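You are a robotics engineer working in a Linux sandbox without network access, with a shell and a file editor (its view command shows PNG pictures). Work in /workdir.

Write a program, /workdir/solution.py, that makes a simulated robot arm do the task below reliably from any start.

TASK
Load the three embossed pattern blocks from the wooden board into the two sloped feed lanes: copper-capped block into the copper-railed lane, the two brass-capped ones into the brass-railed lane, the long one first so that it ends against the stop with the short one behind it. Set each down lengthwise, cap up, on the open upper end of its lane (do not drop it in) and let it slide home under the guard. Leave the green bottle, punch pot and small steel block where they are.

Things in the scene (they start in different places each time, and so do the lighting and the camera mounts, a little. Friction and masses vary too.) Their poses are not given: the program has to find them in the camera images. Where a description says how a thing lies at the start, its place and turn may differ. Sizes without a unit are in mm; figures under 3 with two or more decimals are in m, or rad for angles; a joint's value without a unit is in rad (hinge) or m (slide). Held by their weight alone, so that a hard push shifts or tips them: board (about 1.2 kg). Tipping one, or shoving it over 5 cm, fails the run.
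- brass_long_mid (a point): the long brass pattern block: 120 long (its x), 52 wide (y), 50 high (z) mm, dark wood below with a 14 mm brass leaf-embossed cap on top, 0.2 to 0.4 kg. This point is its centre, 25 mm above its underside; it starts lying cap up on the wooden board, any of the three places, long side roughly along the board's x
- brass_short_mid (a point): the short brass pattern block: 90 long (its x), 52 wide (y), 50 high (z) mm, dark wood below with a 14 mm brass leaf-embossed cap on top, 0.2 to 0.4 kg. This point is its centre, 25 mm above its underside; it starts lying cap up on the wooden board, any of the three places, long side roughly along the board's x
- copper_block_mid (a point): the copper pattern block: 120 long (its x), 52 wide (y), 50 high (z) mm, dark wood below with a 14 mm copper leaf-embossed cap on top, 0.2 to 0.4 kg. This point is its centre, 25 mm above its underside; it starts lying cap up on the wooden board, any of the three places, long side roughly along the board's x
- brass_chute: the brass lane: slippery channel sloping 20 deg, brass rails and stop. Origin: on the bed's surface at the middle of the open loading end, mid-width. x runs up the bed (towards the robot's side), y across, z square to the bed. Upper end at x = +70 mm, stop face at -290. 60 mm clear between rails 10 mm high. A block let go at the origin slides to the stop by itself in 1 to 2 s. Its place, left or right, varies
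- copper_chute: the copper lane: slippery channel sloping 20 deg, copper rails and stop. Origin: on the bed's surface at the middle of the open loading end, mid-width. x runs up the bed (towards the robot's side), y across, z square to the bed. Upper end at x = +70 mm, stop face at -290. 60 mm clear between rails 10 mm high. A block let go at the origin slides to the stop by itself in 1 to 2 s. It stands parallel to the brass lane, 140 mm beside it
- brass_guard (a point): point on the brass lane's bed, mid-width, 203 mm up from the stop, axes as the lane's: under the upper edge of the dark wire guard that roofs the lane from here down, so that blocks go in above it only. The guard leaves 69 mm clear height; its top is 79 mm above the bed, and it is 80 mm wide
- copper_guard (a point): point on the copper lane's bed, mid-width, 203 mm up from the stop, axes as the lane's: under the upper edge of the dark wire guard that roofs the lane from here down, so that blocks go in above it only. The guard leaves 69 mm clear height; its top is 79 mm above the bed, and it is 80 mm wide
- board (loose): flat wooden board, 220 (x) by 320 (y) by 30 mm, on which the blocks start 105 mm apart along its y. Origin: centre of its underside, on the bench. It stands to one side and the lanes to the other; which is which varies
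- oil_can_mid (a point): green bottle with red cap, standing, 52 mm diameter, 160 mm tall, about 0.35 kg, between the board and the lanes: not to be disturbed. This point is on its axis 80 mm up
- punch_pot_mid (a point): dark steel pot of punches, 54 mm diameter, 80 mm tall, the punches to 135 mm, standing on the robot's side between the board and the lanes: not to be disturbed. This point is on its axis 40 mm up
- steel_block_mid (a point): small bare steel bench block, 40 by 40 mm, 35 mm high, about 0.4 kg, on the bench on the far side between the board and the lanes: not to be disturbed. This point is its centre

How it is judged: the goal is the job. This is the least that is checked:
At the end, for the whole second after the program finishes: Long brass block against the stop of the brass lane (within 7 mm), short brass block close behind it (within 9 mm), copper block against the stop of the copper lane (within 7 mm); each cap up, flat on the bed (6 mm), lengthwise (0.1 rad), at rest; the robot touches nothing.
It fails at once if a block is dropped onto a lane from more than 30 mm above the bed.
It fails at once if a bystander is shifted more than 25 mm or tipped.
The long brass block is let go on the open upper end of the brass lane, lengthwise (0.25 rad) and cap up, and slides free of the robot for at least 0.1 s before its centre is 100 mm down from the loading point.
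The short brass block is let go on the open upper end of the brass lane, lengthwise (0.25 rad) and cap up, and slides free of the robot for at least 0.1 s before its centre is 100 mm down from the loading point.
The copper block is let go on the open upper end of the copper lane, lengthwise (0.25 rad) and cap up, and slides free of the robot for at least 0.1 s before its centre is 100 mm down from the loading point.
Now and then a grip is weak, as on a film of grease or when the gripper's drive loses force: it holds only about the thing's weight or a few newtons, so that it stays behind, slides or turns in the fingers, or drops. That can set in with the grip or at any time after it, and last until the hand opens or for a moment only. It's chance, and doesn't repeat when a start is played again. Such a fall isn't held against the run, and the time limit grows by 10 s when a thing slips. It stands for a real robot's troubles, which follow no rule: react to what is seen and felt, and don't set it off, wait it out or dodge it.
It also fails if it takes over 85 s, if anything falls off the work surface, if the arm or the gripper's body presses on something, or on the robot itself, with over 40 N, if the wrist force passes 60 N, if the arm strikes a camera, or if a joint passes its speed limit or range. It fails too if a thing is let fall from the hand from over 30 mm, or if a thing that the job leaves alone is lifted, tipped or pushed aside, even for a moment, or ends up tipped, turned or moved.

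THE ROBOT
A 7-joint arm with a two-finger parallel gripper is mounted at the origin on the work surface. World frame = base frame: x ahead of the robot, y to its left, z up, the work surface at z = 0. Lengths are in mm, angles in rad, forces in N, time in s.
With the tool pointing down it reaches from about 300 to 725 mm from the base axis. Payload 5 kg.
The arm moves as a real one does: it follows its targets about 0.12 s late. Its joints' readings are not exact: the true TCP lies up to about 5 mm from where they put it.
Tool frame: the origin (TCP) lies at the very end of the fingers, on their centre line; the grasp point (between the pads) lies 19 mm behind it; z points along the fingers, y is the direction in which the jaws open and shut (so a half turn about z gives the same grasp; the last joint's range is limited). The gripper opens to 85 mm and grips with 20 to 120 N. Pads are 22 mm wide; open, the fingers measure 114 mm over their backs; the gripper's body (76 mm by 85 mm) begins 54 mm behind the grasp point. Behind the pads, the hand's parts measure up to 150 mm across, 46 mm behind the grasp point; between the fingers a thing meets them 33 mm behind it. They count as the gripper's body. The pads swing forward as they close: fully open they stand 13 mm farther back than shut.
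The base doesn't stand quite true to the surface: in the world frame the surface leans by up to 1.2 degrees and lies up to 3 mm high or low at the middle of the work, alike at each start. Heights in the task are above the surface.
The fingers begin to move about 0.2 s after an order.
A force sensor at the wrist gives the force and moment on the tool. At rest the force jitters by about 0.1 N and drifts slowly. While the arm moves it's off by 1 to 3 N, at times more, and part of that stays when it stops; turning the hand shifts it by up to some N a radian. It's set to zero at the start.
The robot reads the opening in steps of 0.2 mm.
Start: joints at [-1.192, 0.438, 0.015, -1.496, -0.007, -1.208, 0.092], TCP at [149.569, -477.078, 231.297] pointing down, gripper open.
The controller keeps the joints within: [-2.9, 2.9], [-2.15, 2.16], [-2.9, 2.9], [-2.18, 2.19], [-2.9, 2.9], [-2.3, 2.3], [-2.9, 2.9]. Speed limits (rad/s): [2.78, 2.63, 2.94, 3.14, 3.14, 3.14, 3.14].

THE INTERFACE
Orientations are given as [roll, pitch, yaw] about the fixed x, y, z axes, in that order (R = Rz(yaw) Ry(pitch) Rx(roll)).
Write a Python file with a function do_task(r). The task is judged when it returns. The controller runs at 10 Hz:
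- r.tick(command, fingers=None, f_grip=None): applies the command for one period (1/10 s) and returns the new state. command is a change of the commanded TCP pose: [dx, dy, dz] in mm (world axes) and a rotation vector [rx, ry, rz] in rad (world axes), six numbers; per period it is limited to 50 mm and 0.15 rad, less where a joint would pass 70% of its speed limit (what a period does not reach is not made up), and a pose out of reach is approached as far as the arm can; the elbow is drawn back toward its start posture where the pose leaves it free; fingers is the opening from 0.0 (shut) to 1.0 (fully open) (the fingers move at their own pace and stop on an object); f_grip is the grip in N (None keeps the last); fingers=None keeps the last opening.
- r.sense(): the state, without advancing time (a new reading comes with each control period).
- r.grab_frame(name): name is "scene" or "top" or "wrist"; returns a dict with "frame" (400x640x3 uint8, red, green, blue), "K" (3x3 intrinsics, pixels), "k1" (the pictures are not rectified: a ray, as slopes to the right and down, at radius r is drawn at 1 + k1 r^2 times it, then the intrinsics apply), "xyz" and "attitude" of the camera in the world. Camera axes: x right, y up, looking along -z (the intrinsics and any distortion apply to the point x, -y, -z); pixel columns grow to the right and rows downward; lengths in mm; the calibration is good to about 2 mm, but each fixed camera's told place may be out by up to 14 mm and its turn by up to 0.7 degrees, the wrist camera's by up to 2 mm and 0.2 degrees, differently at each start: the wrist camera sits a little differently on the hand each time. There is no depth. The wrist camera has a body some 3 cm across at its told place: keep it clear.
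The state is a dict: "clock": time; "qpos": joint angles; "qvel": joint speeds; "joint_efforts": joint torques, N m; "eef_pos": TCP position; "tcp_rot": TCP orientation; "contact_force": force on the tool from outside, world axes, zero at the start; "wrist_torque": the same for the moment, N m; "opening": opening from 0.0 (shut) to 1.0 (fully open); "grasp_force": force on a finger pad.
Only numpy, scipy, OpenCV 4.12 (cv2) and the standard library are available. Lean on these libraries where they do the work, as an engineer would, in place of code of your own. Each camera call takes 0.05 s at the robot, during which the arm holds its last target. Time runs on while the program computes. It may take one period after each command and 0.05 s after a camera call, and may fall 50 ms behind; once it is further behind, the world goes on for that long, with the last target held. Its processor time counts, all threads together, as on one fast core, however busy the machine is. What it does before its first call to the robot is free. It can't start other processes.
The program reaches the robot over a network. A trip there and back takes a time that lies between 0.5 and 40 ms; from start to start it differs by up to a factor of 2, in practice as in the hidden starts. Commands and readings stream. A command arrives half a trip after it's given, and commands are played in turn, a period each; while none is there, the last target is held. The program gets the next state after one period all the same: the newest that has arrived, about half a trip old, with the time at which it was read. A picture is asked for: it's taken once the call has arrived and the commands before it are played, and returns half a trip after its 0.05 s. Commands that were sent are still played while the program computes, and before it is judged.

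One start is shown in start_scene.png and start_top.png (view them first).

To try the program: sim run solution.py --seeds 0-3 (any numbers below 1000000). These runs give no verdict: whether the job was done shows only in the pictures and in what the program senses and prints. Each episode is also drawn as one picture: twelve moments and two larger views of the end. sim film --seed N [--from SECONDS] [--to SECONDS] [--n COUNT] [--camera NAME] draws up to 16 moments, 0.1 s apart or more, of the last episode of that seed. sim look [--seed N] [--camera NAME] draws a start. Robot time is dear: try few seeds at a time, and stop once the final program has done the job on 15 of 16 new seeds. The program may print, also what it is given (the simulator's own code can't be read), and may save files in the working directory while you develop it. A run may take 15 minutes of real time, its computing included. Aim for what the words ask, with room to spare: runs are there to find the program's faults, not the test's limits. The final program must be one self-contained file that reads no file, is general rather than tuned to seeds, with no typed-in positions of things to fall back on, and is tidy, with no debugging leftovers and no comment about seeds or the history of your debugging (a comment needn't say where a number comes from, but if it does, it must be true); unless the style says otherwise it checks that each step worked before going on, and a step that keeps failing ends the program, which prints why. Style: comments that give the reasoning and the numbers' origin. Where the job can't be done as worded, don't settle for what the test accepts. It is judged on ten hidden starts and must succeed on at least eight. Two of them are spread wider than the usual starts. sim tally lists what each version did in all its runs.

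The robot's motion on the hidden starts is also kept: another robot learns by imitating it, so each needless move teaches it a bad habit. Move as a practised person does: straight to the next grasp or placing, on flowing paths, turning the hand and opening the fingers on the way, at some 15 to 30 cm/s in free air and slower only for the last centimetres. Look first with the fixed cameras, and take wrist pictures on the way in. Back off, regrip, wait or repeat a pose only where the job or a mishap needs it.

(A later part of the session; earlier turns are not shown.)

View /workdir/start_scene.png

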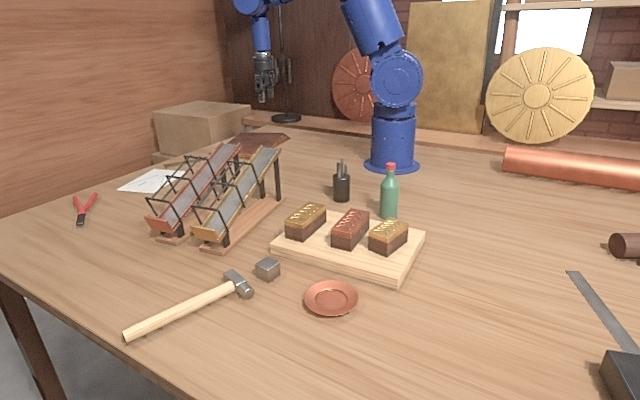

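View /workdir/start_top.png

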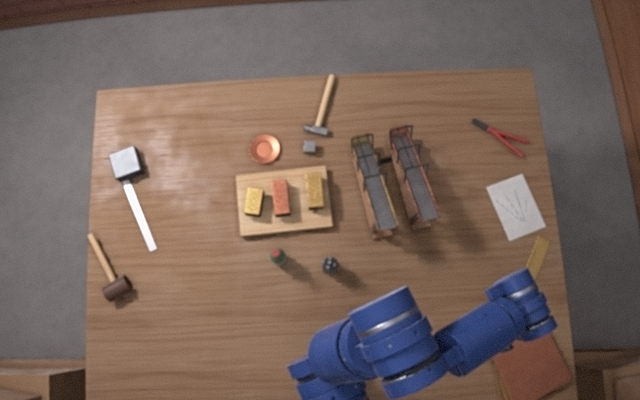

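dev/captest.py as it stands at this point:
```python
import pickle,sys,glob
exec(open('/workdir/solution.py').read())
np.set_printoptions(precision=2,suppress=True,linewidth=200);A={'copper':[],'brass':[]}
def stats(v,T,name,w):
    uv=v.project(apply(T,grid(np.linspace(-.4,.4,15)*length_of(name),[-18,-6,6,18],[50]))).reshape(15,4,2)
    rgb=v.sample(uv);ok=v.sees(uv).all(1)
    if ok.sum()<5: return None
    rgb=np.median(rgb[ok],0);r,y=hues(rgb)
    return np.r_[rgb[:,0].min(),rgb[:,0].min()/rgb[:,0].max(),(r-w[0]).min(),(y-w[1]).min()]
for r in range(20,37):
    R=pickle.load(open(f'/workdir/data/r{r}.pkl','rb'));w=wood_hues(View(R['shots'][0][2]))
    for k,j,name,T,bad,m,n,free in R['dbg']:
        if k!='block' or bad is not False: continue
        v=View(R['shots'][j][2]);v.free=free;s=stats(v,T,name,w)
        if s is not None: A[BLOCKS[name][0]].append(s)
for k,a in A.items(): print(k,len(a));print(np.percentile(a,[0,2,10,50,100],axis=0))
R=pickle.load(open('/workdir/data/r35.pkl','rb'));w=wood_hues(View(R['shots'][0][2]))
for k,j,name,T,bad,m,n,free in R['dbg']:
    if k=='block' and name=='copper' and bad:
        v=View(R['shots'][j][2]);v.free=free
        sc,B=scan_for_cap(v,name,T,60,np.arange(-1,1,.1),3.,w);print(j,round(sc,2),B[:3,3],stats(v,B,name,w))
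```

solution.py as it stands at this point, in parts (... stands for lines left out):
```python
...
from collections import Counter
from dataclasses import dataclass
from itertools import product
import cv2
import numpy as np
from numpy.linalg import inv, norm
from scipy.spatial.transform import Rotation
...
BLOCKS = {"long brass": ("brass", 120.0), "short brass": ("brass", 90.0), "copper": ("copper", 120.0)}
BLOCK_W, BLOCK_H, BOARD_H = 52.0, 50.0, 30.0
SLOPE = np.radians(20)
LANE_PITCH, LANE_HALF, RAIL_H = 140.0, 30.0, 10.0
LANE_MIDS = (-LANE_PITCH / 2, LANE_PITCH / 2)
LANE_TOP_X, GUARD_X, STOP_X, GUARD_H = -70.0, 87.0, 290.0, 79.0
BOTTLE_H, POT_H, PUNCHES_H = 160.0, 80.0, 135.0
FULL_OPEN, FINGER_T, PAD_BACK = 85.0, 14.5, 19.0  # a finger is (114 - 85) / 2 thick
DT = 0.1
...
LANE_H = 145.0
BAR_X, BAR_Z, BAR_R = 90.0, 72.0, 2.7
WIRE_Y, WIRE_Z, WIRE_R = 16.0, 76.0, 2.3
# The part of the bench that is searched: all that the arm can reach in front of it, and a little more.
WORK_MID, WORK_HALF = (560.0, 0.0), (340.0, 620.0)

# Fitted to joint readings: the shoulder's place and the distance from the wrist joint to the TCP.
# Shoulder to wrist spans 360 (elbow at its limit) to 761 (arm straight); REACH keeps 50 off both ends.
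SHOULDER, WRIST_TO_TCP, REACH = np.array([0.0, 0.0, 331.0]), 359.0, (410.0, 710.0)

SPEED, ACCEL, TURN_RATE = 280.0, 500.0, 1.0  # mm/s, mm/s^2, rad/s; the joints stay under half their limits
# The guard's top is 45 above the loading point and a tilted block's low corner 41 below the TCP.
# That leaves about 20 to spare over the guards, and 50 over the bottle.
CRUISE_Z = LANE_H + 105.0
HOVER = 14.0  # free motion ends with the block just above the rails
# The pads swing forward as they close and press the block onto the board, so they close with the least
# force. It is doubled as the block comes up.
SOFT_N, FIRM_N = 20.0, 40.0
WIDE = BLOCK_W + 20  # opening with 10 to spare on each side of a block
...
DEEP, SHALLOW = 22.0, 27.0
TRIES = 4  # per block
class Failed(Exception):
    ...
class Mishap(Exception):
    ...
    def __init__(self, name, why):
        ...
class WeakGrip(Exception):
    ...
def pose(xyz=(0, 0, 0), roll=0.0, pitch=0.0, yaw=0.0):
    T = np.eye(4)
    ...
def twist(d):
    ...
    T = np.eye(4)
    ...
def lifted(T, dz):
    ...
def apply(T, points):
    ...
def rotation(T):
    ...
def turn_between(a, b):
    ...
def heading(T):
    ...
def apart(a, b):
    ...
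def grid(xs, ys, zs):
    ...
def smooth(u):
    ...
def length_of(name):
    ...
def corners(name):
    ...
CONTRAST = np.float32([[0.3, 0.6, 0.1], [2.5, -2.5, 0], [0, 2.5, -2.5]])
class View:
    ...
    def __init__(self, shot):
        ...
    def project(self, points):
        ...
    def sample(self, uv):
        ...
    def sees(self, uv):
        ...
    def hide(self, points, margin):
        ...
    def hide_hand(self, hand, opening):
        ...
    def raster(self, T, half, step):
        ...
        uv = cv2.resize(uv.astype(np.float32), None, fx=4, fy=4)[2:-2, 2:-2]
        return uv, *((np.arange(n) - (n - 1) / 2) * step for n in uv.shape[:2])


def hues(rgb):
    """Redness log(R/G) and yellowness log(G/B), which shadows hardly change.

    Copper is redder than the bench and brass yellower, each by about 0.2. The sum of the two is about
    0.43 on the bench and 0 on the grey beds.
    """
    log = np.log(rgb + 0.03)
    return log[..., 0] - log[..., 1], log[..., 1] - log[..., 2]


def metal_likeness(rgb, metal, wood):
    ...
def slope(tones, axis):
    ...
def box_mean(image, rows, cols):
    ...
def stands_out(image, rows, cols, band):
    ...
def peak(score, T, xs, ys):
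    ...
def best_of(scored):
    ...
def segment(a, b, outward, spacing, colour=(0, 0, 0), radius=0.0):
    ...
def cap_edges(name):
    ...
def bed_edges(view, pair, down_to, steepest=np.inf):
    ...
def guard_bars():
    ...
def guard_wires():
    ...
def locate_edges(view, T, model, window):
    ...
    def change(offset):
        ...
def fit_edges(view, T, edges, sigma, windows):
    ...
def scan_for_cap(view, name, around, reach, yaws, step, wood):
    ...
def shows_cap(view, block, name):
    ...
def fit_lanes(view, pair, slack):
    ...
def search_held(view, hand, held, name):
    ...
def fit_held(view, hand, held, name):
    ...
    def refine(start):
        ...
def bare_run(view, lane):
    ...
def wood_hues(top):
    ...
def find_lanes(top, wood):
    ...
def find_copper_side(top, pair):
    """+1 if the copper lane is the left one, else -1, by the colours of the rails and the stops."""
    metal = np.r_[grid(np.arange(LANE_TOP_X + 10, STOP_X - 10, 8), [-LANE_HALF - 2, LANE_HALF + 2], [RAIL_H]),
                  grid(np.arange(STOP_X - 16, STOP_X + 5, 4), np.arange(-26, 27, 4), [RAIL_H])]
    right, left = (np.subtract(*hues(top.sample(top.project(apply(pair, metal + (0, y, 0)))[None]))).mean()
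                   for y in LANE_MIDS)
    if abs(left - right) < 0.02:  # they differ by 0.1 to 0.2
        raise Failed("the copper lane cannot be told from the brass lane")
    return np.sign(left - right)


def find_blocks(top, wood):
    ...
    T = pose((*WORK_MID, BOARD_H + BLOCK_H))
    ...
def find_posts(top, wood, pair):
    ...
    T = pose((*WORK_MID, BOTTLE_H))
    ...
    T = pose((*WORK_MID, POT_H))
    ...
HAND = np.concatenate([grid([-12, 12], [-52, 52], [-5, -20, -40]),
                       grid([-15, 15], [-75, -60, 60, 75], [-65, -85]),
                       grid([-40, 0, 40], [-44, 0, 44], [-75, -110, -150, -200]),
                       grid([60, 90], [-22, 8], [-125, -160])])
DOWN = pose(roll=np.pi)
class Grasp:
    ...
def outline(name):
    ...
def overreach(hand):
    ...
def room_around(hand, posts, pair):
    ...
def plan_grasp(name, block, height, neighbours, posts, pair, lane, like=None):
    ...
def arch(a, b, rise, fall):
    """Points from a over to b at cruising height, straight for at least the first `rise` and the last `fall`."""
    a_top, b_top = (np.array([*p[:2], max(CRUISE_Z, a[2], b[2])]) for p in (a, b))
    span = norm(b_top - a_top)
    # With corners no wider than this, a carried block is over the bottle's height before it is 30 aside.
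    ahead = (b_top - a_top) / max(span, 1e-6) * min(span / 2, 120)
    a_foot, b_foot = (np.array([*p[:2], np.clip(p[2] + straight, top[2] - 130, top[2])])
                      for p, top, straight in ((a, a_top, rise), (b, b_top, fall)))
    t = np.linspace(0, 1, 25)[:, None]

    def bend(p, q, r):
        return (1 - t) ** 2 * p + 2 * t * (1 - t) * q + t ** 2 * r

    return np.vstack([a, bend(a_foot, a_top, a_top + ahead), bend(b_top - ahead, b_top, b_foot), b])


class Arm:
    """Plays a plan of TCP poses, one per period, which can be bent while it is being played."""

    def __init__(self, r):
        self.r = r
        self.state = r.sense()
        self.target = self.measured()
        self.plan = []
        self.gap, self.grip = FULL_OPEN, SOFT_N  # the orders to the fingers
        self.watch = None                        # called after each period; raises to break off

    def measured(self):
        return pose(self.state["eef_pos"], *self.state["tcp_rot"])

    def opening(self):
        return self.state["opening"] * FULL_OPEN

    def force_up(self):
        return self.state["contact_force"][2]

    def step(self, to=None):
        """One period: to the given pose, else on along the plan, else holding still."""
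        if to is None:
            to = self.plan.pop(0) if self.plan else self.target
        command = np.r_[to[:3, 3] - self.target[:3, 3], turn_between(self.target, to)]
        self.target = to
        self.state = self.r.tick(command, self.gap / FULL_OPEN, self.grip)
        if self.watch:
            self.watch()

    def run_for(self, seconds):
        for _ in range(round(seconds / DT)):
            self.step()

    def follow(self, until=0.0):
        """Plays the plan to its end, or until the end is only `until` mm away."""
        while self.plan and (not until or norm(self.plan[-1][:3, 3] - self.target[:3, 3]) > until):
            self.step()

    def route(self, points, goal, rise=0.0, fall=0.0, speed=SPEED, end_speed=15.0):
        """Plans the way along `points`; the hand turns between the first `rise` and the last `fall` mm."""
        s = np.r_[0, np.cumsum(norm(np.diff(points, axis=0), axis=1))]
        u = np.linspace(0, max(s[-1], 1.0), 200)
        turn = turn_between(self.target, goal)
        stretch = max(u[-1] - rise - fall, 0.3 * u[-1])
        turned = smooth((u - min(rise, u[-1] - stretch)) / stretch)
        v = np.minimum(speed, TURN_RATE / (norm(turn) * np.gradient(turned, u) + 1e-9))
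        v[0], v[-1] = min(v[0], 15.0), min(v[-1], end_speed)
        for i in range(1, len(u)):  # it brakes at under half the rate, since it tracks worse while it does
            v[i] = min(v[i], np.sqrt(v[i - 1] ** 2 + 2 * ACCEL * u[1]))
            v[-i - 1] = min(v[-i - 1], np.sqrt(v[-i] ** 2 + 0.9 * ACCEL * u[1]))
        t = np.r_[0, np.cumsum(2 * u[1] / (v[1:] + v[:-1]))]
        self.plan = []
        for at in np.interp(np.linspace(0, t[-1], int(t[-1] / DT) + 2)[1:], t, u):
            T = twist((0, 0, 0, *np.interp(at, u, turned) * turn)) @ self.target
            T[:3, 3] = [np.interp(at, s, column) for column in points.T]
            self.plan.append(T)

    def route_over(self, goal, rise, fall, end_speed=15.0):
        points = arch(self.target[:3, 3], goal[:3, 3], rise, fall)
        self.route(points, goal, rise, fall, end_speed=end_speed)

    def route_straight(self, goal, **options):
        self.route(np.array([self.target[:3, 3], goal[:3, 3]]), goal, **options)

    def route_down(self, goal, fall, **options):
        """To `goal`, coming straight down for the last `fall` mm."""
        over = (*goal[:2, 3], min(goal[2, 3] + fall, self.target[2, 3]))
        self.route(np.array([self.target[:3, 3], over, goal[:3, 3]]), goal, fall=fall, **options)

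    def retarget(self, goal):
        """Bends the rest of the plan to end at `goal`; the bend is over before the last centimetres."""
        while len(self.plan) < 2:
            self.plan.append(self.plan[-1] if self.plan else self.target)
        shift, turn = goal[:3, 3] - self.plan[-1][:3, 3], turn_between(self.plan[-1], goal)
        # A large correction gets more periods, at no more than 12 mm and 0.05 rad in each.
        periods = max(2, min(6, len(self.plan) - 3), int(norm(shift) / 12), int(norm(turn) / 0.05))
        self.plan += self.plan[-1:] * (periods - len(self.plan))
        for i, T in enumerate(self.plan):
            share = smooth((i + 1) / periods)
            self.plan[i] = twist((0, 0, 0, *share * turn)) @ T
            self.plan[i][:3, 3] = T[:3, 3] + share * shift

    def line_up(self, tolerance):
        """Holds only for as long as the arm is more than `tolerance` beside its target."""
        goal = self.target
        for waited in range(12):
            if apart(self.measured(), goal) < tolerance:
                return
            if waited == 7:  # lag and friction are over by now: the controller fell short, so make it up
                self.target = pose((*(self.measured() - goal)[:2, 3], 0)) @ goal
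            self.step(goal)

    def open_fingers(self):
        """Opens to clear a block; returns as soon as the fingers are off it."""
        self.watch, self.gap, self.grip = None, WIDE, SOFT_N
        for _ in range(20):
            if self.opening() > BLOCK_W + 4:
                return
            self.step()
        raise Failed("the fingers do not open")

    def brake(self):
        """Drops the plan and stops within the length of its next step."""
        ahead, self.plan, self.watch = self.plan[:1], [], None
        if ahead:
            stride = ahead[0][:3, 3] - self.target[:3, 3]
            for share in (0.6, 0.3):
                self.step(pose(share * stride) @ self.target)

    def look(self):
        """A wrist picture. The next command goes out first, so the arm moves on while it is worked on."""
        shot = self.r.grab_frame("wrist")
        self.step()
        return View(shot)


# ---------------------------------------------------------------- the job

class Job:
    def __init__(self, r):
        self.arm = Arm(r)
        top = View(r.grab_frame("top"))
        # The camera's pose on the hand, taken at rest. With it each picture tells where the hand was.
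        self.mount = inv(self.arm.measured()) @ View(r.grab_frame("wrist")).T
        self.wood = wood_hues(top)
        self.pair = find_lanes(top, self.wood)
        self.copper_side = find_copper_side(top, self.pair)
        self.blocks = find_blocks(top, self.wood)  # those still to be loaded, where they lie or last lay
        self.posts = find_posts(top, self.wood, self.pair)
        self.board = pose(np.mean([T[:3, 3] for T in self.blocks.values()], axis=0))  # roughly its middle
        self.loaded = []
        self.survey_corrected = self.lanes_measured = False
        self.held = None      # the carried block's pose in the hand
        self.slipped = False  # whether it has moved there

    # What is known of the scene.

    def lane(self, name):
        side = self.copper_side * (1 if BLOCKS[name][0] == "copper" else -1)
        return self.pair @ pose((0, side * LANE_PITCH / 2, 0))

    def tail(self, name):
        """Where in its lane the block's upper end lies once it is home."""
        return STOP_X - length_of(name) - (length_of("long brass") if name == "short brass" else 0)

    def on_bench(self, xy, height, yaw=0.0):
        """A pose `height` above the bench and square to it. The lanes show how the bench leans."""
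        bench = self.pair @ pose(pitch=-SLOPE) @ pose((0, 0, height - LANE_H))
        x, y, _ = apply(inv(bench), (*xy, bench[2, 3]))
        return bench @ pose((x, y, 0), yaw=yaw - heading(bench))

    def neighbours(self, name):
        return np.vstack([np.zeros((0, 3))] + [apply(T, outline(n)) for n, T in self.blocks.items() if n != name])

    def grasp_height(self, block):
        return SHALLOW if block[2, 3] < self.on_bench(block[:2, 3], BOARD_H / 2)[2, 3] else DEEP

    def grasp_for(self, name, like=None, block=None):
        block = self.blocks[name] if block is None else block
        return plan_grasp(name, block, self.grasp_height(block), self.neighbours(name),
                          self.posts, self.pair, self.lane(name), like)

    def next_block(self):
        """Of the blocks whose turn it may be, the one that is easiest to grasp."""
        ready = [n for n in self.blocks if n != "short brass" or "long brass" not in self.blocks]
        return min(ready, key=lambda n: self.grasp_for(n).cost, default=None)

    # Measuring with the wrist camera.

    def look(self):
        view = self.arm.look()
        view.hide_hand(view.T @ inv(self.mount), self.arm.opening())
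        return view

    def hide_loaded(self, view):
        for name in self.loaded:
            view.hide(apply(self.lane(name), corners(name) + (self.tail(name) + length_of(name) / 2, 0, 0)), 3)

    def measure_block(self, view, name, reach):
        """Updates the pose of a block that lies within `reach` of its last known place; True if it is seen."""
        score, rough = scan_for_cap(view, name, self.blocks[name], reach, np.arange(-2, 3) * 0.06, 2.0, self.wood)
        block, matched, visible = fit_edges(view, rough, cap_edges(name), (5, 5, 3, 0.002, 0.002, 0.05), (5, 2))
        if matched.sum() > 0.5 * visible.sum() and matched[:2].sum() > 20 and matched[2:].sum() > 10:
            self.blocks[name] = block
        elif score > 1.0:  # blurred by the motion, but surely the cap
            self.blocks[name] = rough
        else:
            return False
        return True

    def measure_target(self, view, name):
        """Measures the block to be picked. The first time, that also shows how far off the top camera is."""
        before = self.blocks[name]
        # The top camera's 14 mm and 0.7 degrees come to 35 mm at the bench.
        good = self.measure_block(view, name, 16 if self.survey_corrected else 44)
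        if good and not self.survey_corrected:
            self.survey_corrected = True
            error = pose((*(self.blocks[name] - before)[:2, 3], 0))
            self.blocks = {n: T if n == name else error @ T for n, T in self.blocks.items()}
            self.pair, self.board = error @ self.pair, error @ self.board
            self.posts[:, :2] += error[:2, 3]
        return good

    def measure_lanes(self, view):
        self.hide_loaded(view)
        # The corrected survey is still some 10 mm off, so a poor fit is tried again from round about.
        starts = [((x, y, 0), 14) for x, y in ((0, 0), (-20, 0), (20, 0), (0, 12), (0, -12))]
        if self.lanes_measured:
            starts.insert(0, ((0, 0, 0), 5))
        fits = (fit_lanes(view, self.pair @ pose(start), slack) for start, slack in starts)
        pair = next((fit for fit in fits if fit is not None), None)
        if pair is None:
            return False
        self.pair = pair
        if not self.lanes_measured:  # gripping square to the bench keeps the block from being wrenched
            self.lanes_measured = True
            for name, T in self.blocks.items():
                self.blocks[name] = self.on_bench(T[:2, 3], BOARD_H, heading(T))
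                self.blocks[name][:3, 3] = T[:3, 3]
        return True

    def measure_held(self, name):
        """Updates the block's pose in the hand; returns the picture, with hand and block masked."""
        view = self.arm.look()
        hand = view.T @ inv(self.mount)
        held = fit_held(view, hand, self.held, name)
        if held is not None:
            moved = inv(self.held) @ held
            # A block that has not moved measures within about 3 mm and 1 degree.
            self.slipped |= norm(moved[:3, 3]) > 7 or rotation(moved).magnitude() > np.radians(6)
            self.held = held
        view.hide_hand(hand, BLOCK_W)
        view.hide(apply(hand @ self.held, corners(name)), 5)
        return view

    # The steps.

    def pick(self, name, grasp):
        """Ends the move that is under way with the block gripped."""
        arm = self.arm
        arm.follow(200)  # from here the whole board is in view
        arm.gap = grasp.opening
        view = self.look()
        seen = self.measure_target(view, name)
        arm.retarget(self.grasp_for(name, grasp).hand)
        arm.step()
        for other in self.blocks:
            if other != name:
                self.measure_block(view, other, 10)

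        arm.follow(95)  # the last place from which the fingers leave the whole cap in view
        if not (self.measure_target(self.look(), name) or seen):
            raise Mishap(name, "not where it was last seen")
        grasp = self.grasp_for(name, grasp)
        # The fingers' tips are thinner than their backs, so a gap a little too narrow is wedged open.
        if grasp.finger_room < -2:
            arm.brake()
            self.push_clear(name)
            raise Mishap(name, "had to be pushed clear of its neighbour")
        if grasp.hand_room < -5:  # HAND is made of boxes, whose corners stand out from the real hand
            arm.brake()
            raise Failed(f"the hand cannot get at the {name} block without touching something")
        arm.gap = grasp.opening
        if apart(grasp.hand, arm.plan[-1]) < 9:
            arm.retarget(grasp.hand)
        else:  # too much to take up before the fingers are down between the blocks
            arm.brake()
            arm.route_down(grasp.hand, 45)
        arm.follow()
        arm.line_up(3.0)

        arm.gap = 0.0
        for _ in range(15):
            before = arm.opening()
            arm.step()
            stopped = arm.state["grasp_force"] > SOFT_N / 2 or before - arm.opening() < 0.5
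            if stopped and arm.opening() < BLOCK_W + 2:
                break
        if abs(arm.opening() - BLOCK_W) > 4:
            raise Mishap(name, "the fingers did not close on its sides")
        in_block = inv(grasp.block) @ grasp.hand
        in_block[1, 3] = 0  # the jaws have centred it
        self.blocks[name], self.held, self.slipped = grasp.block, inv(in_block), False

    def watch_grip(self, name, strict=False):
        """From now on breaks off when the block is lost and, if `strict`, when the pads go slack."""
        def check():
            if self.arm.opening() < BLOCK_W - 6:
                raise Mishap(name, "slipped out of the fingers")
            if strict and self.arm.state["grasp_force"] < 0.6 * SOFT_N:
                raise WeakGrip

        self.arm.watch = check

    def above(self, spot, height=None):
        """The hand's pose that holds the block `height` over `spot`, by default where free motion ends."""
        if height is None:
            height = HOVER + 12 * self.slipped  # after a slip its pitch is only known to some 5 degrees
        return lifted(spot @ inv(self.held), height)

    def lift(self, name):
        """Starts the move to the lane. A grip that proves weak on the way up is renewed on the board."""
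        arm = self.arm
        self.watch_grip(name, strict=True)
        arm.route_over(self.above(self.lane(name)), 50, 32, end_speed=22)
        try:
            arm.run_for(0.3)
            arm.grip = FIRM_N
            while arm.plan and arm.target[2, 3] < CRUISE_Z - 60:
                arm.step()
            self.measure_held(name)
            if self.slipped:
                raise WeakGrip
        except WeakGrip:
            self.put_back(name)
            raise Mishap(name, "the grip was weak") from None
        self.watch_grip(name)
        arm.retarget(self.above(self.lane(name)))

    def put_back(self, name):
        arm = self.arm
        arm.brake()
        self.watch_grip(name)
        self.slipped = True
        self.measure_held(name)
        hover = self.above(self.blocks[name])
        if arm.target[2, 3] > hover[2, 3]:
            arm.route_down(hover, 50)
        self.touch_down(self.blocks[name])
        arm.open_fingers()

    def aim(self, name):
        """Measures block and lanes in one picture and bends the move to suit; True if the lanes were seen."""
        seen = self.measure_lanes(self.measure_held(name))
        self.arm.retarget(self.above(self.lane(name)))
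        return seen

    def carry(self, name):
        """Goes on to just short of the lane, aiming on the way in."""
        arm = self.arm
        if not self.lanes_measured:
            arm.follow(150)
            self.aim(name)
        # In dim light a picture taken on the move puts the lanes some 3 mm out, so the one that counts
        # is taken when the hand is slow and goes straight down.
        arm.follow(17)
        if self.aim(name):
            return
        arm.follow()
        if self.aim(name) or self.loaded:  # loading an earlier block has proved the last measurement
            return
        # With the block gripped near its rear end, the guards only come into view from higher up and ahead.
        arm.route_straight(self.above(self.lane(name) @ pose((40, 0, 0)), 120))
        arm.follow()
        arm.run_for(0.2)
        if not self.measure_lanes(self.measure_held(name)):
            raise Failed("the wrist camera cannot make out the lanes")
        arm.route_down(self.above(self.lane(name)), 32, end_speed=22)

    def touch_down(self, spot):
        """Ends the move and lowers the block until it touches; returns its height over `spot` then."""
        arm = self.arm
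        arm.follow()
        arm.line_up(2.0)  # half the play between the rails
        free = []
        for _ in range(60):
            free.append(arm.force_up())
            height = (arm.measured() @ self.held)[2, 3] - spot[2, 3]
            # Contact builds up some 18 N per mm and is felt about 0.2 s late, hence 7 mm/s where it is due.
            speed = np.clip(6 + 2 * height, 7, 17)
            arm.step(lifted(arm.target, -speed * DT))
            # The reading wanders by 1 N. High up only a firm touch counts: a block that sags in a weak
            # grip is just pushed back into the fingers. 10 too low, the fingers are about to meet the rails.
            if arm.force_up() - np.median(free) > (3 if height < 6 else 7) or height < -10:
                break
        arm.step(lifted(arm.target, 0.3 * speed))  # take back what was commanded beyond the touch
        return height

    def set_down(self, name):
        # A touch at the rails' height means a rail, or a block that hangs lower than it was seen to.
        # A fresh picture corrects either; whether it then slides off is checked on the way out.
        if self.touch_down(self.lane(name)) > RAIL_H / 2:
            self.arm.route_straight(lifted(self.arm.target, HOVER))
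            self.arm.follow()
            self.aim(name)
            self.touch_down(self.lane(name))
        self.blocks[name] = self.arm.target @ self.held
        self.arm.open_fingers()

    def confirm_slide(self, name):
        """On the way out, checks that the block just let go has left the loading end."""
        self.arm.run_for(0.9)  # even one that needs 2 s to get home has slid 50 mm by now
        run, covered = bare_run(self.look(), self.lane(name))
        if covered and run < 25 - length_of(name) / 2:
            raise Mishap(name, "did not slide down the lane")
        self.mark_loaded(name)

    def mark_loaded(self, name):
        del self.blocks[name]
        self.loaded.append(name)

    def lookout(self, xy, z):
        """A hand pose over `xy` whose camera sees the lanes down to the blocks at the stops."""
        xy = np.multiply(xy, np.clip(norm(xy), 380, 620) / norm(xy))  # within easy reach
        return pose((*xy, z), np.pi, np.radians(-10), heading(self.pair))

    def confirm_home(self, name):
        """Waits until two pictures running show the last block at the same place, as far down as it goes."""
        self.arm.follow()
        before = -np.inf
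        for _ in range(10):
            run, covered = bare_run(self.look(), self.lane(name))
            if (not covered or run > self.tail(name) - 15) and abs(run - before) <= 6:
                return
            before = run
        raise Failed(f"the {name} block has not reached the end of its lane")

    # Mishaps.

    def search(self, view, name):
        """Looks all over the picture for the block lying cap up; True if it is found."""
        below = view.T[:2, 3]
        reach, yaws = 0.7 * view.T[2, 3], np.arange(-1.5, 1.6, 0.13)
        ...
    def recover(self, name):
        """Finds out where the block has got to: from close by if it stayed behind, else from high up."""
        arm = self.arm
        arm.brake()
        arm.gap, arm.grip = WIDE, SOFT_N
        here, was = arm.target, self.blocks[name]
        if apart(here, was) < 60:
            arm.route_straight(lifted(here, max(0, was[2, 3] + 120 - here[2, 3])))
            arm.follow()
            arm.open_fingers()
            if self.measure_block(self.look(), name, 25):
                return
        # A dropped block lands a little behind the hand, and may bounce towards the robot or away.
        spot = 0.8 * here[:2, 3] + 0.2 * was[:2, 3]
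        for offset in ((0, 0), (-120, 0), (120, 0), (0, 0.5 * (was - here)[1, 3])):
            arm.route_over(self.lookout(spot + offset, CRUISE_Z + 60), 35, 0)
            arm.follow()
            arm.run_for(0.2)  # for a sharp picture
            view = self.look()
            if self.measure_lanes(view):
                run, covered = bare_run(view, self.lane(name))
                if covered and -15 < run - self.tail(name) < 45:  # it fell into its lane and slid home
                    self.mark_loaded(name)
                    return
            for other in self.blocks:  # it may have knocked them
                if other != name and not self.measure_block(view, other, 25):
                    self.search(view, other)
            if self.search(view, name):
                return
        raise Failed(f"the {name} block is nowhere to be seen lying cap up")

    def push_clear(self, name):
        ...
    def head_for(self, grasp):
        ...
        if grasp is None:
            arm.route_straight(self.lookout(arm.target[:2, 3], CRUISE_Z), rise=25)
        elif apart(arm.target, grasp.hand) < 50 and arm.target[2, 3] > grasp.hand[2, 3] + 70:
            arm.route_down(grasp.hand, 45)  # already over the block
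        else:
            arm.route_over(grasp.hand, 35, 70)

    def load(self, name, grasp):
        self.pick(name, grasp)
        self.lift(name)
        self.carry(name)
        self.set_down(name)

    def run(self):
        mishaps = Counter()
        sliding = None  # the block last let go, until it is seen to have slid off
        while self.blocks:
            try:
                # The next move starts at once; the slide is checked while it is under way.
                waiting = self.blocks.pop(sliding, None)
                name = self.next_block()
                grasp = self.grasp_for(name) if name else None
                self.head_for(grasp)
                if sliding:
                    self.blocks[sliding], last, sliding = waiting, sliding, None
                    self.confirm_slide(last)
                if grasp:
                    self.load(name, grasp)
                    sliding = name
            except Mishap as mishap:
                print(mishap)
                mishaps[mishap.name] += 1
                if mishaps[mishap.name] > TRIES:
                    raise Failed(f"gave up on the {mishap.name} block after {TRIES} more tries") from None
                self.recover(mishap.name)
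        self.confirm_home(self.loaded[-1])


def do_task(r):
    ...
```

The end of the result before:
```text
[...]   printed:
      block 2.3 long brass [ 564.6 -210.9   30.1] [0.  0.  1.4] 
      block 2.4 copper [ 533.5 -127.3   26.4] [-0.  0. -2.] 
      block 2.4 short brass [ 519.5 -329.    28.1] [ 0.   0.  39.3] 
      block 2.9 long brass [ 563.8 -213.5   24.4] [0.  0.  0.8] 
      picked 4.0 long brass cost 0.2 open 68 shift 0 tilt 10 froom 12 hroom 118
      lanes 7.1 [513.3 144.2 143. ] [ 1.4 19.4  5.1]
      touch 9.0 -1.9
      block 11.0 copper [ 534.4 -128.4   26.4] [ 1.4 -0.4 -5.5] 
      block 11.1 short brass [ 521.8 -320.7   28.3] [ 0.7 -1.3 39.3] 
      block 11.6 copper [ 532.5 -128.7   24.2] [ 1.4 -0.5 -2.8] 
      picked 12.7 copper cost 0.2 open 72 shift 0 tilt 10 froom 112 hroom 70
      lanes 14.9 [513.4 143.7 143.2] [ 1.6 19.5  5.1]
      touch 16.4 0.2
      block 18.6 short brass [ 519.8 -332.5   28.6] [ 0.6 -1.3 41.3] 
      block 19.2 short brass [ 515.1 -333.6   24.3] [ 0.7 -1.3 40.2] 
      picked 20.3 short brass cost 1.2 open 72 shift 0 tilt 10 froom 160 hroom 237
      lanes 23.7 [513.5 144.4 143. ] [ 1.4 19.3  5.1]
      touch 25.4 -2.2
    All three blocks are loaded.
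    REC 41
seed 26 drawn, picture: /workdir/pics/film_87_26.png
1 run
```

```bash
cd /workdir && sed 's/if grasp.finger_room < -2:/if not self.__dict__.get("p") and not self.__dict__.update(p=1):/' dev/t.py > dev/tp.py; sim run dev/tp.py --seeds 26 > dev/o2.txt; grep -vE '^ +(held|run).*[^D]$|lanes.*BAD' dev/o2.txt
```

```text
seed 26: ran (36.12 s, 0.13 s of it while the program computed)
  peaks (forces smoothed over 0.04 s; joint_speed as a share of its limit): {'wrist_N': 16.08, 'joint_speed': 0.46}
  printed:
      block 2.3 long brass [ 563.5 -213.1   30. ] [-0.  -0.   1.8] 
      block 2.4 copper [ 533.5 -127.2   25.5] [-0.   0.  -2.6] 
      block 2.4 short brass [ 519.6 -329.4   27. ] [ 0.  -0.  39.5] 
      block 2.8 long brass [ 563.8 -214.1   25.3] [ 0.  -0.   1.2] 
    long brass block: had to be pushed clear of its neighbour
      lanes 8.9 [511.6 139.  144.9] [ 0.6 19.8  6.3]
      block 8.9 copper [ 530.6 -128.9   24.2] [ 0.6 -0.1 -2.4] 
      block 8.9 short brass [ 527.2 -321.2   26.7] [ 0.4 -0.5 39.5] 
    search 8.9 long brass [ 531.  -215.3   19.2] [ 0.6 -1.1  1.7] True
      block 9.8 long brass [ 533.2 -215.6   20.9] [ 0.6 -1.1  1.5] 
      block 9.9 copper [ 530.7 -129.7   22.3] [ 0.6 -0.1 -1.9] 
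      block 9.9 short brass [ 517.  -328.6   28.3] [ 0.4 -0.5 39.9] 
      block 10.3 long brass [ 533.  -215.7   21.9] [ 0.7 -1.1  1.2] 
      picked 11.4 long brass cost 0.2 open 70 shift 0 tilt 10 froom 17 hroom 132
      lanes 14.4 [513.  145.  143.9] [ 0.2 19.8  4.7]
      touch 16.2 -1.6
      block 18.4 copper [ 533.4 -129.5   25.7] [ 0.6 -0.1 -1.6] 
      block 18.5 short brass [ 518.9 -323.    28.4] [ 0.4 -0.5 39.9] 
      block 18.9 copper [ 532.1 -129.6   23.7] [ 0.6 -0.1 -2.5] 
      picked 20.1 copper cost 0.2 open 72 shift 0 tilt 10 froom 109 hroom 68
      lanes 22.3 [513.2 143.6 144.2] [ 0.7 19.8  4.8]
      touch 24.1 -2.9
      block 26.3 short brass [ 519.3 -332.8   29.7] [ 0.4 -0.5 40.8] 
      block 26.9 short brass [ 515.1 -333.8   25.5] [ 0.4 -0.5 40. ] 
      picked 28.0 short brass cost 1.2 open 72 shift 0 tilt 10 froom 160 hroom 236
      lanes 31.4 [513.3 144.6 143.2] [ 1.  19.5  4.9]
      touch 33.0 -1.6
    All three blocks are loaded.
    REC 42
seed 26 drawn, picture: /workdir/pics/film_88_26.png
1 run
```

```bash
cd /workdir && cat > dev/endtest.py <<'E'
import pickle,sys
exec(open('/workdir/solution.py').read())
for r in [*range(20,35),36,39,40,41,42]:
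    R=pickle.load(open(f'/workdir/data/r{r}.pkl','rb'))
    s=R['ticks'][0][2];mount=inv(pose(s['eef_pos'],*s['tcp_rot']))@View(R['shots'][1][2]).T
    pair=[d[3] for d in R['dbg'] if d[0]=='lanes' and not d[4]][-1]
    top=View(R['shots'][0][2]);c=find_copper_side(top,find_lanes(top,wood_hues(top)))
    v=View([s for s in R['shots'] if s[0]=='wrist'][-1][2]);v.hide_hand(v.T@inv(mount),72)
    print(r,[bare_run(v,pair@pose((0,k*c*70,0))) for k in (1,-1)])
E
python3 dev/endtest.py | sed 's/np.float64//g'
```

```text
20 [((172.0), True), ((94.0), True)]
21 [((172.0), True), ((84.0), True)]
22 [((170.0), True), ((96.0), True)]
23 [((200.0), True), ((98.0), True)]
24 [((172.0), True), ((98.0), True)]
25 [((172.0), True), ((98.0), True)]
26 [((200.0), True), ((98.0), True)]
27 [((202.0), True), ((98.0), True)]
28 [((176.0), True), ((98.0), True)]
29 [((172.0), True), ((84.0), True)]
30 [((176.0), True), ((84.0), True)]
31 [((174.0), True), ((98.0), True)]
32 [((176.0), True), ((86.0), True)]
33 [((176.0), True), ((96.0), True)]
34 [((174.0), True), ((98.0), True)]
36 [((172.0), True), ((82.0), True)]
39 [((198.0), True), ((98.0), True)]
40 [((174.0), True), ((82.0), True)]
41 [((202.0), True), ((100.0), True)]
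42 [((202.0), True), ((98.0), True)]
```

```bash
cd /workdir && python3 - <<'E'
s=open('solution.py').read()
def rep(a,b):
    global s
    assert s.count(a)==1,a
    s=s.replace(a,b)
def between(a,b,new):
    global s
    i=s.index(a);j=s.index(b,i);s=s[:i]+new+s[j:]
rep('''        self.blocks[name] = self.arm.target @ self.held
        self.arm.open_fingers()
''','''        self.arm.open_fingers()
        self.released = name, self.arm.target @ self.held
        self.mark_loaded(name)
''')
between("    def confirm_slide","    def mark_loaded",'''    def confirm_slide(self):
        """On the way out, checks that the block just let go has left the loading end."""
        (name, left_at), self.released = self.released, None
        self.arm.run_for(0.9)  # even one that needs 2 s to get home has slid 50 mm by now
        run, covered = bare_run(self.look(), self.lane(name))
        if covered and run < 25 - length_of(name) / 2:
            self.loaded.remove(name)
            self.blocks[name] = left_at
            raise Mishap(name, "did not slide down the lane")

''')
between("    def confirm_home","    # Mishaps.",'''    def is_home(self, view, name):
        run, covered = bare_run(view, self.lane(name))
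        return covered and -15 < run - self.tail(name) < 45  # allows for the mirroring end face

    def confirm_home(self):
        """Waits until both lanes look full and two pictures running show the last block at the same place."""
        self.arm.follow()
        before = -np.inf
        for _ in range(10):
            view = self.look()
            run, _ = bare_run(view, self.lane(self.loaded[-1]))
            # The short brass block can only be home if the long one is.
            late = [name for name in ("short brass", "copper") if not self.is_home(view, name)]
            if not late and abs(run - before) <= 6:
                return
            before = run
        raise Failed(f"the {(late or self.loaded)[-1]} block is not seen at rest at the end of its lane")

''')
rep('''            if self.measure_lanes(view):
                run, covered = bare_run(view, self.lane(name))
                if covered and -15 < run - self.tail(name) < 45:  # it fell into its lane and slid home
                    self.mark_loaded(name)
                    return
''','''            if self.measure_lanes(view) and self.is_home(view, name):  # it fell into its lane and slid down
                self.mark_loaded(name)
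                return
''')
between("    def load(self","            except Mishap as",'''    def run(self):
        mishaps = Counter()
        while self.blocks or self.released:
            try:
                name = self.next_block()
                grasp = self.grasp_for(name) if name else None
                self.head_for(grasp)
                if self.released:  # the next move starts at once; the slide is checked while it is under way
                    self.confirm_slide()
                if grasp:
                    self.pick(name, grasp)
                    self.lift(name)
                    self.carry(name)
                    self.set_down(name)
''')
rep("self.confirm_home(self.loaded[-1])","self.confirm_home()")
rep('''        self.loaded = []
''','''        self.loaded = []
        self.released = None  # name and pose of the block last let go, until it is seen to have slid off
''')
rep("The fingers' tips are thinner than their backs, so a gap a little too narrow is wedged open.","In the pictures the pads are some 2 thinner than FINGER_T.")
rep("each by about 0.2. The sum of the two is about\n    0.43","each by 0.1 to 0.2. The sum of the two is about\n    0.43")
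rep("they differ by 0.1 to 0.2","they differ by about 0.18")
rep("the joints stay under half their limits","joints then turn at up to half their limits")
open('solution.py','w').write(s)
E
awk 'length>120{print FNR": "length}' solution.py; python3 -m pyflakes solution.py 2>&1 | head; sed -n '/^class Job/,$p' solution.py
```

```text
class Job:
    def __init__(self, r):
        self.arm = Arm(r)
        top = View(r.grab_frame("top"))
        # The camera's pose on the hand, taken at rest. With it each picture tells where the hand was.
        self.mount = inv(self.arm.measured()) @ View(r.grab_frame("wrist")).T
        self.wood = wood_hues(top)
        self.pair = find_lanes(top, self.wood)
        self.copper_side = find_copper_side(top, self.pair)
        self.blocks = find_blocks(top, self.wood)  # those still to be loaded, where they lie or last lay
        self.posts = find_posts(top, self.wood, self.pair)
        self.board = pose(np.mean([T[:3, 3] for T in self.blocks.values()], axis=0))  # roughly its middle
        self.loaded = []
        self.released = None  # name and pose of the block last let go, until it is seen to have slid off
        self.survey_corrected = self.lanes_measured = False
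        self.held = None      # the carried block's pose in the hand
        self.slipped = False  # whether it has moved there

    # What is known of the scene.

    def lane(self, name):
        side = self.copper_side * (1 if BLOCKS[name][0] == "copper" else -1)
        return self.pair @ pose((0, side * LANE_PITCH / 2, 0))

    def tail(self, name):
        """Where in its lane the block's upper end lies once it is home."""
        return STOP_X - length_of(name) - (length_of("long brass") if name == "short brass" else 0)

    def on_bench(self, xy, height, yaw=0.0):
        """A pose `height` above the bench and square to it. The lanes show how the bench leans."""
        bench = self.pair @ pose(pitch=-SLOPE) @ pose((0, 0, height - LANE_H))
        x, y, _ = apply(inv(bench), (*xy, bench[2, 3]))
        return bench @ pose((x, y, 0), yaw=yaw - heading(bench))

    def neighbours(self, name):
        return np.vstack([np.zeros((0, 3))] + [apply(T, outline(n)) for n, T in self.blocks.items() if n != name])

    def grasp_height(self, block):
        return SHALLOW if block[2, 3] < self.on_bench(block[:2, 3], BOARD_H / 2)[2, 3] else DEEP

    def grasp_for(self, name, like=None, block=None):
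        block = self.blocks[name] if block is None else block
        return plan_grasp(name, block, self.grasp_height(block), self.neighbours(name),
                          self.posts, self.pair, self.lane(name), like)

    def next_block(self):
        """Of the blocks whose turn it may be, the one that is easiest to grasp."""
        ready = [n for n in self.blocks if n != "short brass" or "long brass" not in self.blocks]
        return min(ready, key=lambda n: self.grasp_for(n).cost, default=None)

    # Measuring with the wrist camera.

    def look(self):
        view = self.arm.look()
        view.hide_hand(view.T @ inv(self.mount), self.arm.opening())
        return view

    def hide_loaded(self, view):
        for name in self.loaded:
            view.hide(apply(self.lane(name), corners(name) + (self.tail(name) + length_of(name) / 2, 0, 0)), 3)

    def measure_block(self, view, name, reach):
        """Updates the pose of a block that lies within `reach` of its last known place; True if it is seen."""
        score, rough = scan_for_cap(view, name, self.blocks[name], reach, np.arange(-2, 3) * 0.06, 2.0, self.wood)
        block, matched, visible = fit_edges(view, rough, cap_edges(name), (5, 5, 3, 0.002, 0.002, 0.05), (5, 2))
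        if matched.sum() > 0.5 * visible.sum() and matched[:2].sum() > 20 and matched[2:].sum() > 10:
            self.blocks[name] = block
        elif score > 1.0:  # blurred by the motion, but surely the cap
            self.blocks[name] = rough
        else:
            return False
        return True

    def measure_target(self, view, name):
        """Measures the block to be picked. The first time, that also shows how far off the top camera is."""
        before = self.blocks[name]
        # The top camera's 14 mm and 0.7 degrees come to 35 mm at the bench.
        good = self.measure_block(view, name, 16 if self.survey_corrected else 44)
        if good and not self.survey_corrected:
            self.survey_corrected = True
            error = pose((*(self.blocks[name] - before)[:2, 3], 0))
            self.blocks = {n: T if n == name else error @ T for n, T in self.blocks.items()}
            self.pair, self.board = error @ self.pair, error @ self.board
            self.posts[:, :2] += error[:2, 3]
        return good

    def measure_lanes(self, view):
        self.hide_loaded(view)
        # The corrected survey is still some 10 mm off, so a poor fit is tried again from round about.
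        starts = [((x, y, 0), 14) for x, y in ((0, 0), (-20, 0), (20, 0), (0, 12), (0, -12))]
        if self.lanes_measured:
            starts.insert(0, ((0, 0, 0), 5))
        fits = (fit_lanes(view, self.pair @ pose(start), slack) for start, slack in starts)
        pair = next((fit for fit in fits if fit is not None), None)
        if pair is None:
            return False
        self.pair = pair
        if not self.lanes_measured:  # gripping square to the bench keeps the block from being wrenched
            self.lanes_measured = True
            for name, T in self.blocks.items():
                self.blocks[name] = self.on_bench(T[:2, 3], BOARD_H, heading(T))
                self.blocks[name][:3, 3] = T[:3, 3]
        return True

    def measure_held(self, name):
        """Updates the block's pose in the hand; returns the picture, with hand and block masked."""
        view = self.arm.look()
        hand = view.T @ inv(self.mount)
        held = fit_held(view, hand, self.held, name)
        if held is not None:
            moved = inv(self.held) @ held
            # A block that has not moved measures within about 3 mm and 1 degree.
            self.slipped |= norm(moved[:3, 3]) > 7 or rotation(moved).magnitude() > np.radians(6)
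            self.held = held
        view.hide_hand(hand, BLOCK_W)
        view.hide(apply(hand @ self.held, corners(name)), 5)
        return view

    # The steps.

    def pick(self, name, grasp):
        """Ends the move that is under way with the block gripped."""
        arm = self.arm
        arm.follow(200)  # from here the whole board is in view
        arm.gap = grasp.opening
        view = self.look()
        seen = self.measure_target(view, name)
        arm.retarget(self.grasp_for(name, grasp).hand)
        arm.step()
        for other in self.blocks:
            if other != name:
                self.measure_block(view, other, 10)

        arm.follow(95)  # the last place from which the fingers leave the whole cap in view
        if not (self.measure_target(self.look(), name) or seen):
            raise Mishap(name, "not where it was last seen")
        grasp = self.grasp_for(name, grasp)
        # In the pictures the pads are some 2 thinner than FINGER_T.
        if grasp.finger_room < -2:
            arm.brake()
            self.push_clear(name)
            raise Mishap(name, "had to be pushed clear of its neighbour")
        if grasp.hand_room < -5:  # HAND is made of boxes, whose corners stand out from the real hand
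            arm.brake()
            raise Failed(f"the hand cannot get at the {name} block without touching something")
        arm.gap = grasp.opening
        if apart(grasp.hand, arm.plan[-1]) < 9:
            arm.retarget(grasp.hand)
        else:  # too much to take up before the fingers are down between the blocks
            arm.brake()
            arm.route_down(grasp.hand, 45)
        arm.follow()
        arm.line_up(3.0)

        arm.gap = 0.0
        for _ in range(15):
            before = arm.opening()
            arm.step()
            stopped = arm.state["grasp_force"] > SOFT_N / 2 or before - arm.opening() < 0.5
            if stopped and arm.opening() < BLOCK_W + 2:
                break
        if abs(arm.opening() - BLOCK_W) > 4:
            raise Mishap(name, "the fingers did not close on its sides")
        in_block = inv(grasp.block) @ grasp.hand
        in_block[1, 3] = 0  # the jaws have centred it
        self.blocks[name], self.held, self.slipped = grasp.block, inv(in_block), False

    def watch_grip(self, name, strict=False):
        """From now on breaks off when the block is lost and, if `strict`, when the pads go slack."""
        def check():
            if self.arm.opening() < BLOCK_W - 6:
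                raise Mishap(name, "slipped out of the fingers")
            if strict and self.arm.state["grasp_force"] < 0.6 * SOFT_N:
                raise WeakGrip

        self.arm.watch = check

    def above(self, spot, height=None):
        """The hand's pose that holds the block `height` over `spot`, by default where free motion ends."""
        if height is None:
            height = HOVER + 12 * self.slipped  # after a slip its pitch is only known to some 5 degrees
        return lifted(spot @ inv(self.held), height)

    def lift(self, name):
        """Starts the move to the lane. A grip that proves weak on the way up is renewed on the board."""
        arm = self.arm
        self.watch_grip(name, strict=True)
        arm.route_over(self.above(self.lane(name)), 50, 32, end_speed=22)
        try:
            arm.run_for(0.3)
            arm.grip = FIRM_N
            while arm.plan and arm.target[2, 3] < CRUISE_Z - 60:
                arm.step()
            self.measure_held(name)
            if self.slipped:
                raise WeakGrip
        except WeakGrip:
            self.put_back(name)
            raise Mishap(name, "the grip was weak") from None
        self.watch_grip(name)
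        arm.retarget(self.above(self.lane(name)))

    def put_back(self, name):
        arm = self.arm
        arm.brake()
        self.watch_grip(name)
        self.slipped = True
        self.measure_held(name)
        hover = self.above(self.blocks[name])
        if arm.target[2, 3] > hover[2, 3]:
            arm.route_down(hover, 50)
        self.touch_down(self.blocks[name])
        arm.open_fingers()

    def aim(self, name):
        """Measures block and lanes in one picture and bends the move to suit; True if the lanes were seen."""
        seen = self.measure_lanes(self.measure_held(name))
        self.arm.retarget(self.above(self.lane(name)))
        return seen

    def carry(self, name):
        """Goes on to just short of the lane, aiming on the way in."""
        arm = self.arm
        if not self.lanes_measured:
            arm.follow(150)
            self.aim(name)
        # In dim light a picture taken on the move puts the lanes some 3 mm out, so the one that counts
        # is taken when the hand is slow and goes straight down.
        arm.follow(17)
        if self.aim(name):
            return
        arm.follow()
        if self.aim(name) or self.loaded:  # loading an earlier block has proved the last measurement
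            return
        # With the block gripped near its rear end, the guards only come into view from higher up and ahead.
        arm.route_straight(self.above(self.lane(name) @ pose((40, 0, 0)), 120))
        arm.follow()
        arm.run_for(0.2)
        if not self.measure_lanes(self.measure_held(name)):
            raise Failed("the wrist camera cannot make out the lanes")
        arm.route_down(self.above(self.lane(name)), 32, end_speed=22)

    def touch_down(self, spot):
        """Ends the move and lowers the block until it touches; returns its height over `spot` then."""
        arm = self.arm
        arm.follow()
        arm.line_up(2.0)  # half the play between the rails
        free = []
        for _ in range(60):
            free.append(arm.force_up())
            height = (arm.measured() @ self.held)[2, 3] - spot[2, 3]
            # Contact builds up some 18 N per mm and is felt about 0.2 s late, hence 7 mm/s where it is due.
            speed = np.clip(6 + 2 * height, 7, 17)
            arm.step(lifted(arm.target, -speed * DT))
            # The reading wanders by 1 N. High up only a firm touch counts: a block that sags in a weak
            # grip is just pushed back into the fingers. 10 too low, the fingers are about to meet the rails.
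            if arm.force_up() - np.median(free) > (3 if height < 6 else 7) or height < -10:
                break
        arm.step(lifted(arm.target, 0.3 * speed))  # take back what was commanded beyond the touch
        return height

    def set_down(self, name):
        # A touch at the rails' height means a rail, or a block that hangs lower than it was seen to.
        # A fresh picture corrects either; whether it then slides off is checked on the way out.
        if self.touch_down(self.lane(name)) > RAIL_H / 2:
            self.arm.route_straight(lifted(self.arm.target, HOVER))
            self.arm.follow()
            self.aim(name)
            self.touch_down(self.lane(name))
        self.arm.open_fingers()
        self.released = name, self.arm.target @ self.held
        self.mark_loaded(name)

    def confirm_slide(self):
        """On the way out, checks that the block just let go has left the loading end."""
        (name, left_at), self.released = self.released, None
        self.arm.run_for(0.9)  # even one that needs 2 s to get home has slid 50 mm by now
        run, covered = bare_run(self.look(), self.lane(name))
        if covered and run < 25 - length_of(name) / 2:
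            self.loaded.remove(name)
            self.blocks[name] = left_at
            raise Mishap(name, "did not slide down the lane")

    def mark_loaded(self, name):
        del self.blocks[name]
        self.loaded.append(name)

    def lookout(self, xy, z):
        """A hand pose over `xy` whose camera sees the lanes down to the blocks at the stops."""
        xy = np.multiply(xy, np.clip(norm(xy), 380, 620) / norm(xy))  # within easy reach
        return pose((*xy, z), np.pi, np.radians(-10), heading(self.pair))

    def is_home(self, view, name):
        run, covered = bare_run(view, self.lane(name))
        return covered and -15 < run - self.tail(name) < 45  # allows for the mirroring end face

    def confirm_home(self):
        """Waits until both lanes look full and two pictures running show the last block at the same place."""
        self.arm.follow()
        before = -np.inf
        for _ in range(10):
            view = self.look()
            run, _ = bare_run(view, self.lane(self.loaded[-1]))
            # The short brass block can only be home if the long one is.
            late = [name for name in ("short brass", "copper") if not self.is_home(view, name)]
            if not late and abs(run - before) <= 6:
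                return
            before = run
        raise Failed(f"the {(late or self.loaded)[-1]} block is not seen at rest at the end of its lane")

    # Mishaps.

    def search(self, view, name):
        """Looks all over the picture for the block lying cap up; True if it is found."""
        below = view.T[:2, 3]
        reach, yaws = 0.7 * view.T[2, 3], np.arange(-1.5, 1.6, 0.13)
        places = [(self.on_bench(below, height), reach) for height in (0, BOARD_H)]
        places += [(self.pair @ pose((0, y, RAIL_H / 2)), 70) for y in LANE_MIDS]
        found = []
        for around, radius in places:
            score, block = scan_for_cap(view, name, around, radius, yaws, 4.0, self.wood)
            # It may rest with one end on something, so its height and pitch are left loose.
            block, matched, visible = fit_edges(view, block, cap_edges(name), (8, 8, 8, 0.01, 0.05, 0.1), (8, 4, 2))
            # Both ends have to show, or the long and the short brass cap could be taken for each other.
            whole = (matched[2:] > 7).all() and matched.sum() > 0.55 * visible.sum()
            unclaimed = all(apart(block, T) > 35 for n, T in self.blocks.items() if n != name)
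            if score > 0.7 and whole and unclaimed and shows_cap(view, block, name):
                found.append((score + matched.sum() / visible.sum(), block))
        if found:
            self.blocks[name] = best_of(found)[1]
        return bool(found)

    def recover(self, name):
        """Finds out where the block has got to: from close by if it stayed behind, else from high up."""
        arm = self.arm
        arm.brake()
        arm.gap, arm.grip = WIDE, SOFT_N
        here, was = arm.target, self.blocks[name]
        if apart(here, was) < 60:
            arm.route_straight(lifted(here, max(0, was[2, 3] + 120 - here[2, 3])))
            arm.follow()
            arm.open_fingers()
            if self.measure_block(self.look(), name, 25):
                return
        # A dropped block lands a little behind the hand, and may bounce towards the robot or away.
        spot = 0.8 * here[:2, 3] + 0.2 * was[:2, 3]
        for offset in ((0, 0), (-120, 0), (120, 0), (0, 0.5 * (was - here)[1, 3])):
            arm.route_over(self.lookout(spot + offset, CRUISE_Z + 60), 35, 0)
            arm.follow()
            arm.run_for(0.2)  # for a sharp picture
            view = self.look()
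            if self.measure_lanes(view) and self.is_home(view, name):  # it fell into its lane and slid down
                self.mark_loaded(name)
                return
            for other in self.blocks:  # it may have knocked them
                if other != name and not self.measure_block(view, other, 25):
                    self.search(view, other)
            if self.search(view, name):
                return
        raise Failed(f"the {name} block is nowhere to be seen lying cap up")

    def push_clear(self, name):
        """Pushes a block that lies against another lengthwise, until there is room for the fingers."""
        arm, block = self.arm, self.grasp_for(name).block
        options = []
        for way, distance in product((1, -1), (30, 45, 60, 75)):
            moved = block @ pose((way * distance, 0, 0))
            # The shut fingers, 22 thick, go down 10 behind the block's end.
            start = block @ pose((-way * (length_of(name) / 2 + 21), 0, self.grasp_height(block) + 8)) @ DOWN
            end = start @ pose((way * (distance + 10), 0, 0))
            free = norm(self.neighbours(name)[:, :2] - start[:2, 3], axis=1).min(initial=np.inf) > 22
            if free and min(room_around(T, self.posts, self.pair) for T in (start, end)) > 5:
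                cost = self.grasp_for(name, block=moved).cost + apart(moved, self.board) / 20  # stay on the board
                options.append((-cost, start, end, moved))
        if not options:
            raise Failed(f"there is no room to grasp the {name} block or to push it clear")
        _, start, end, self.blocks[name] = best_of(options)
        arm.gap = 0.0
        arm.route_over(start, 35, 70)
        arm.follow()
        arm.route_straight(end, speed=60)
        arm.follow()
        # Back off the block's end on the way up.
        arm.route_straight(pose(0.1 * (start - end)[:3, 3]) @ lifted(end, 100))
        arm.follow()

    # The whole job.

    def head_for(self, grasp):
        """Plans the move to the next grasp or, if there is none, up to where the lanes can be checked."""
        arm = self.arm
        if grasp is None:
            arm.route_straight(self.lookout(arm.target[:2, 3], CRUISE_Z), rise=25)
        elif apart(arm.target, grasp.hand) < 50 and arm.target[2, 3] > grasp.hand[2, 3] + 70:
            arm.route_down(grasp.hand, 45)  # already over the block
        else:
            arm.route_over(grasp.hand, 35, 70)

    def run(self):
        mishaps = Counter()
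        while self.blocks or self.released:
            try:
                name = self.next_block()
                grasp = self.grasp_for(name) if name else None
                self.head_for(grasp)
                if self.released:  # the next move starts at once; the slide is checked while it is under way
                    self.confirm_slide()
                if grasp:
                    self.pick(name, grasp)
                    self.lift(name)
                    self.carry(name)
                    self.set_down(name)
            except Mishap as mishap:
                print(mishap)
                mishaps[mishap.name] += 1
                if mishaps[mishap.name] > TRIES:
                    raise Failed(f"gave up on the {mishap.name} block after {TRIES} more tries") from None
                self.recover(mishap.name)
        self.confirm_home()


def do_task(r):
    try:
        Job(r).run()
    except Failed as why:
        print(f"Stopped: {why}.")
    else:
        print("All three blocks are loaded.")
```

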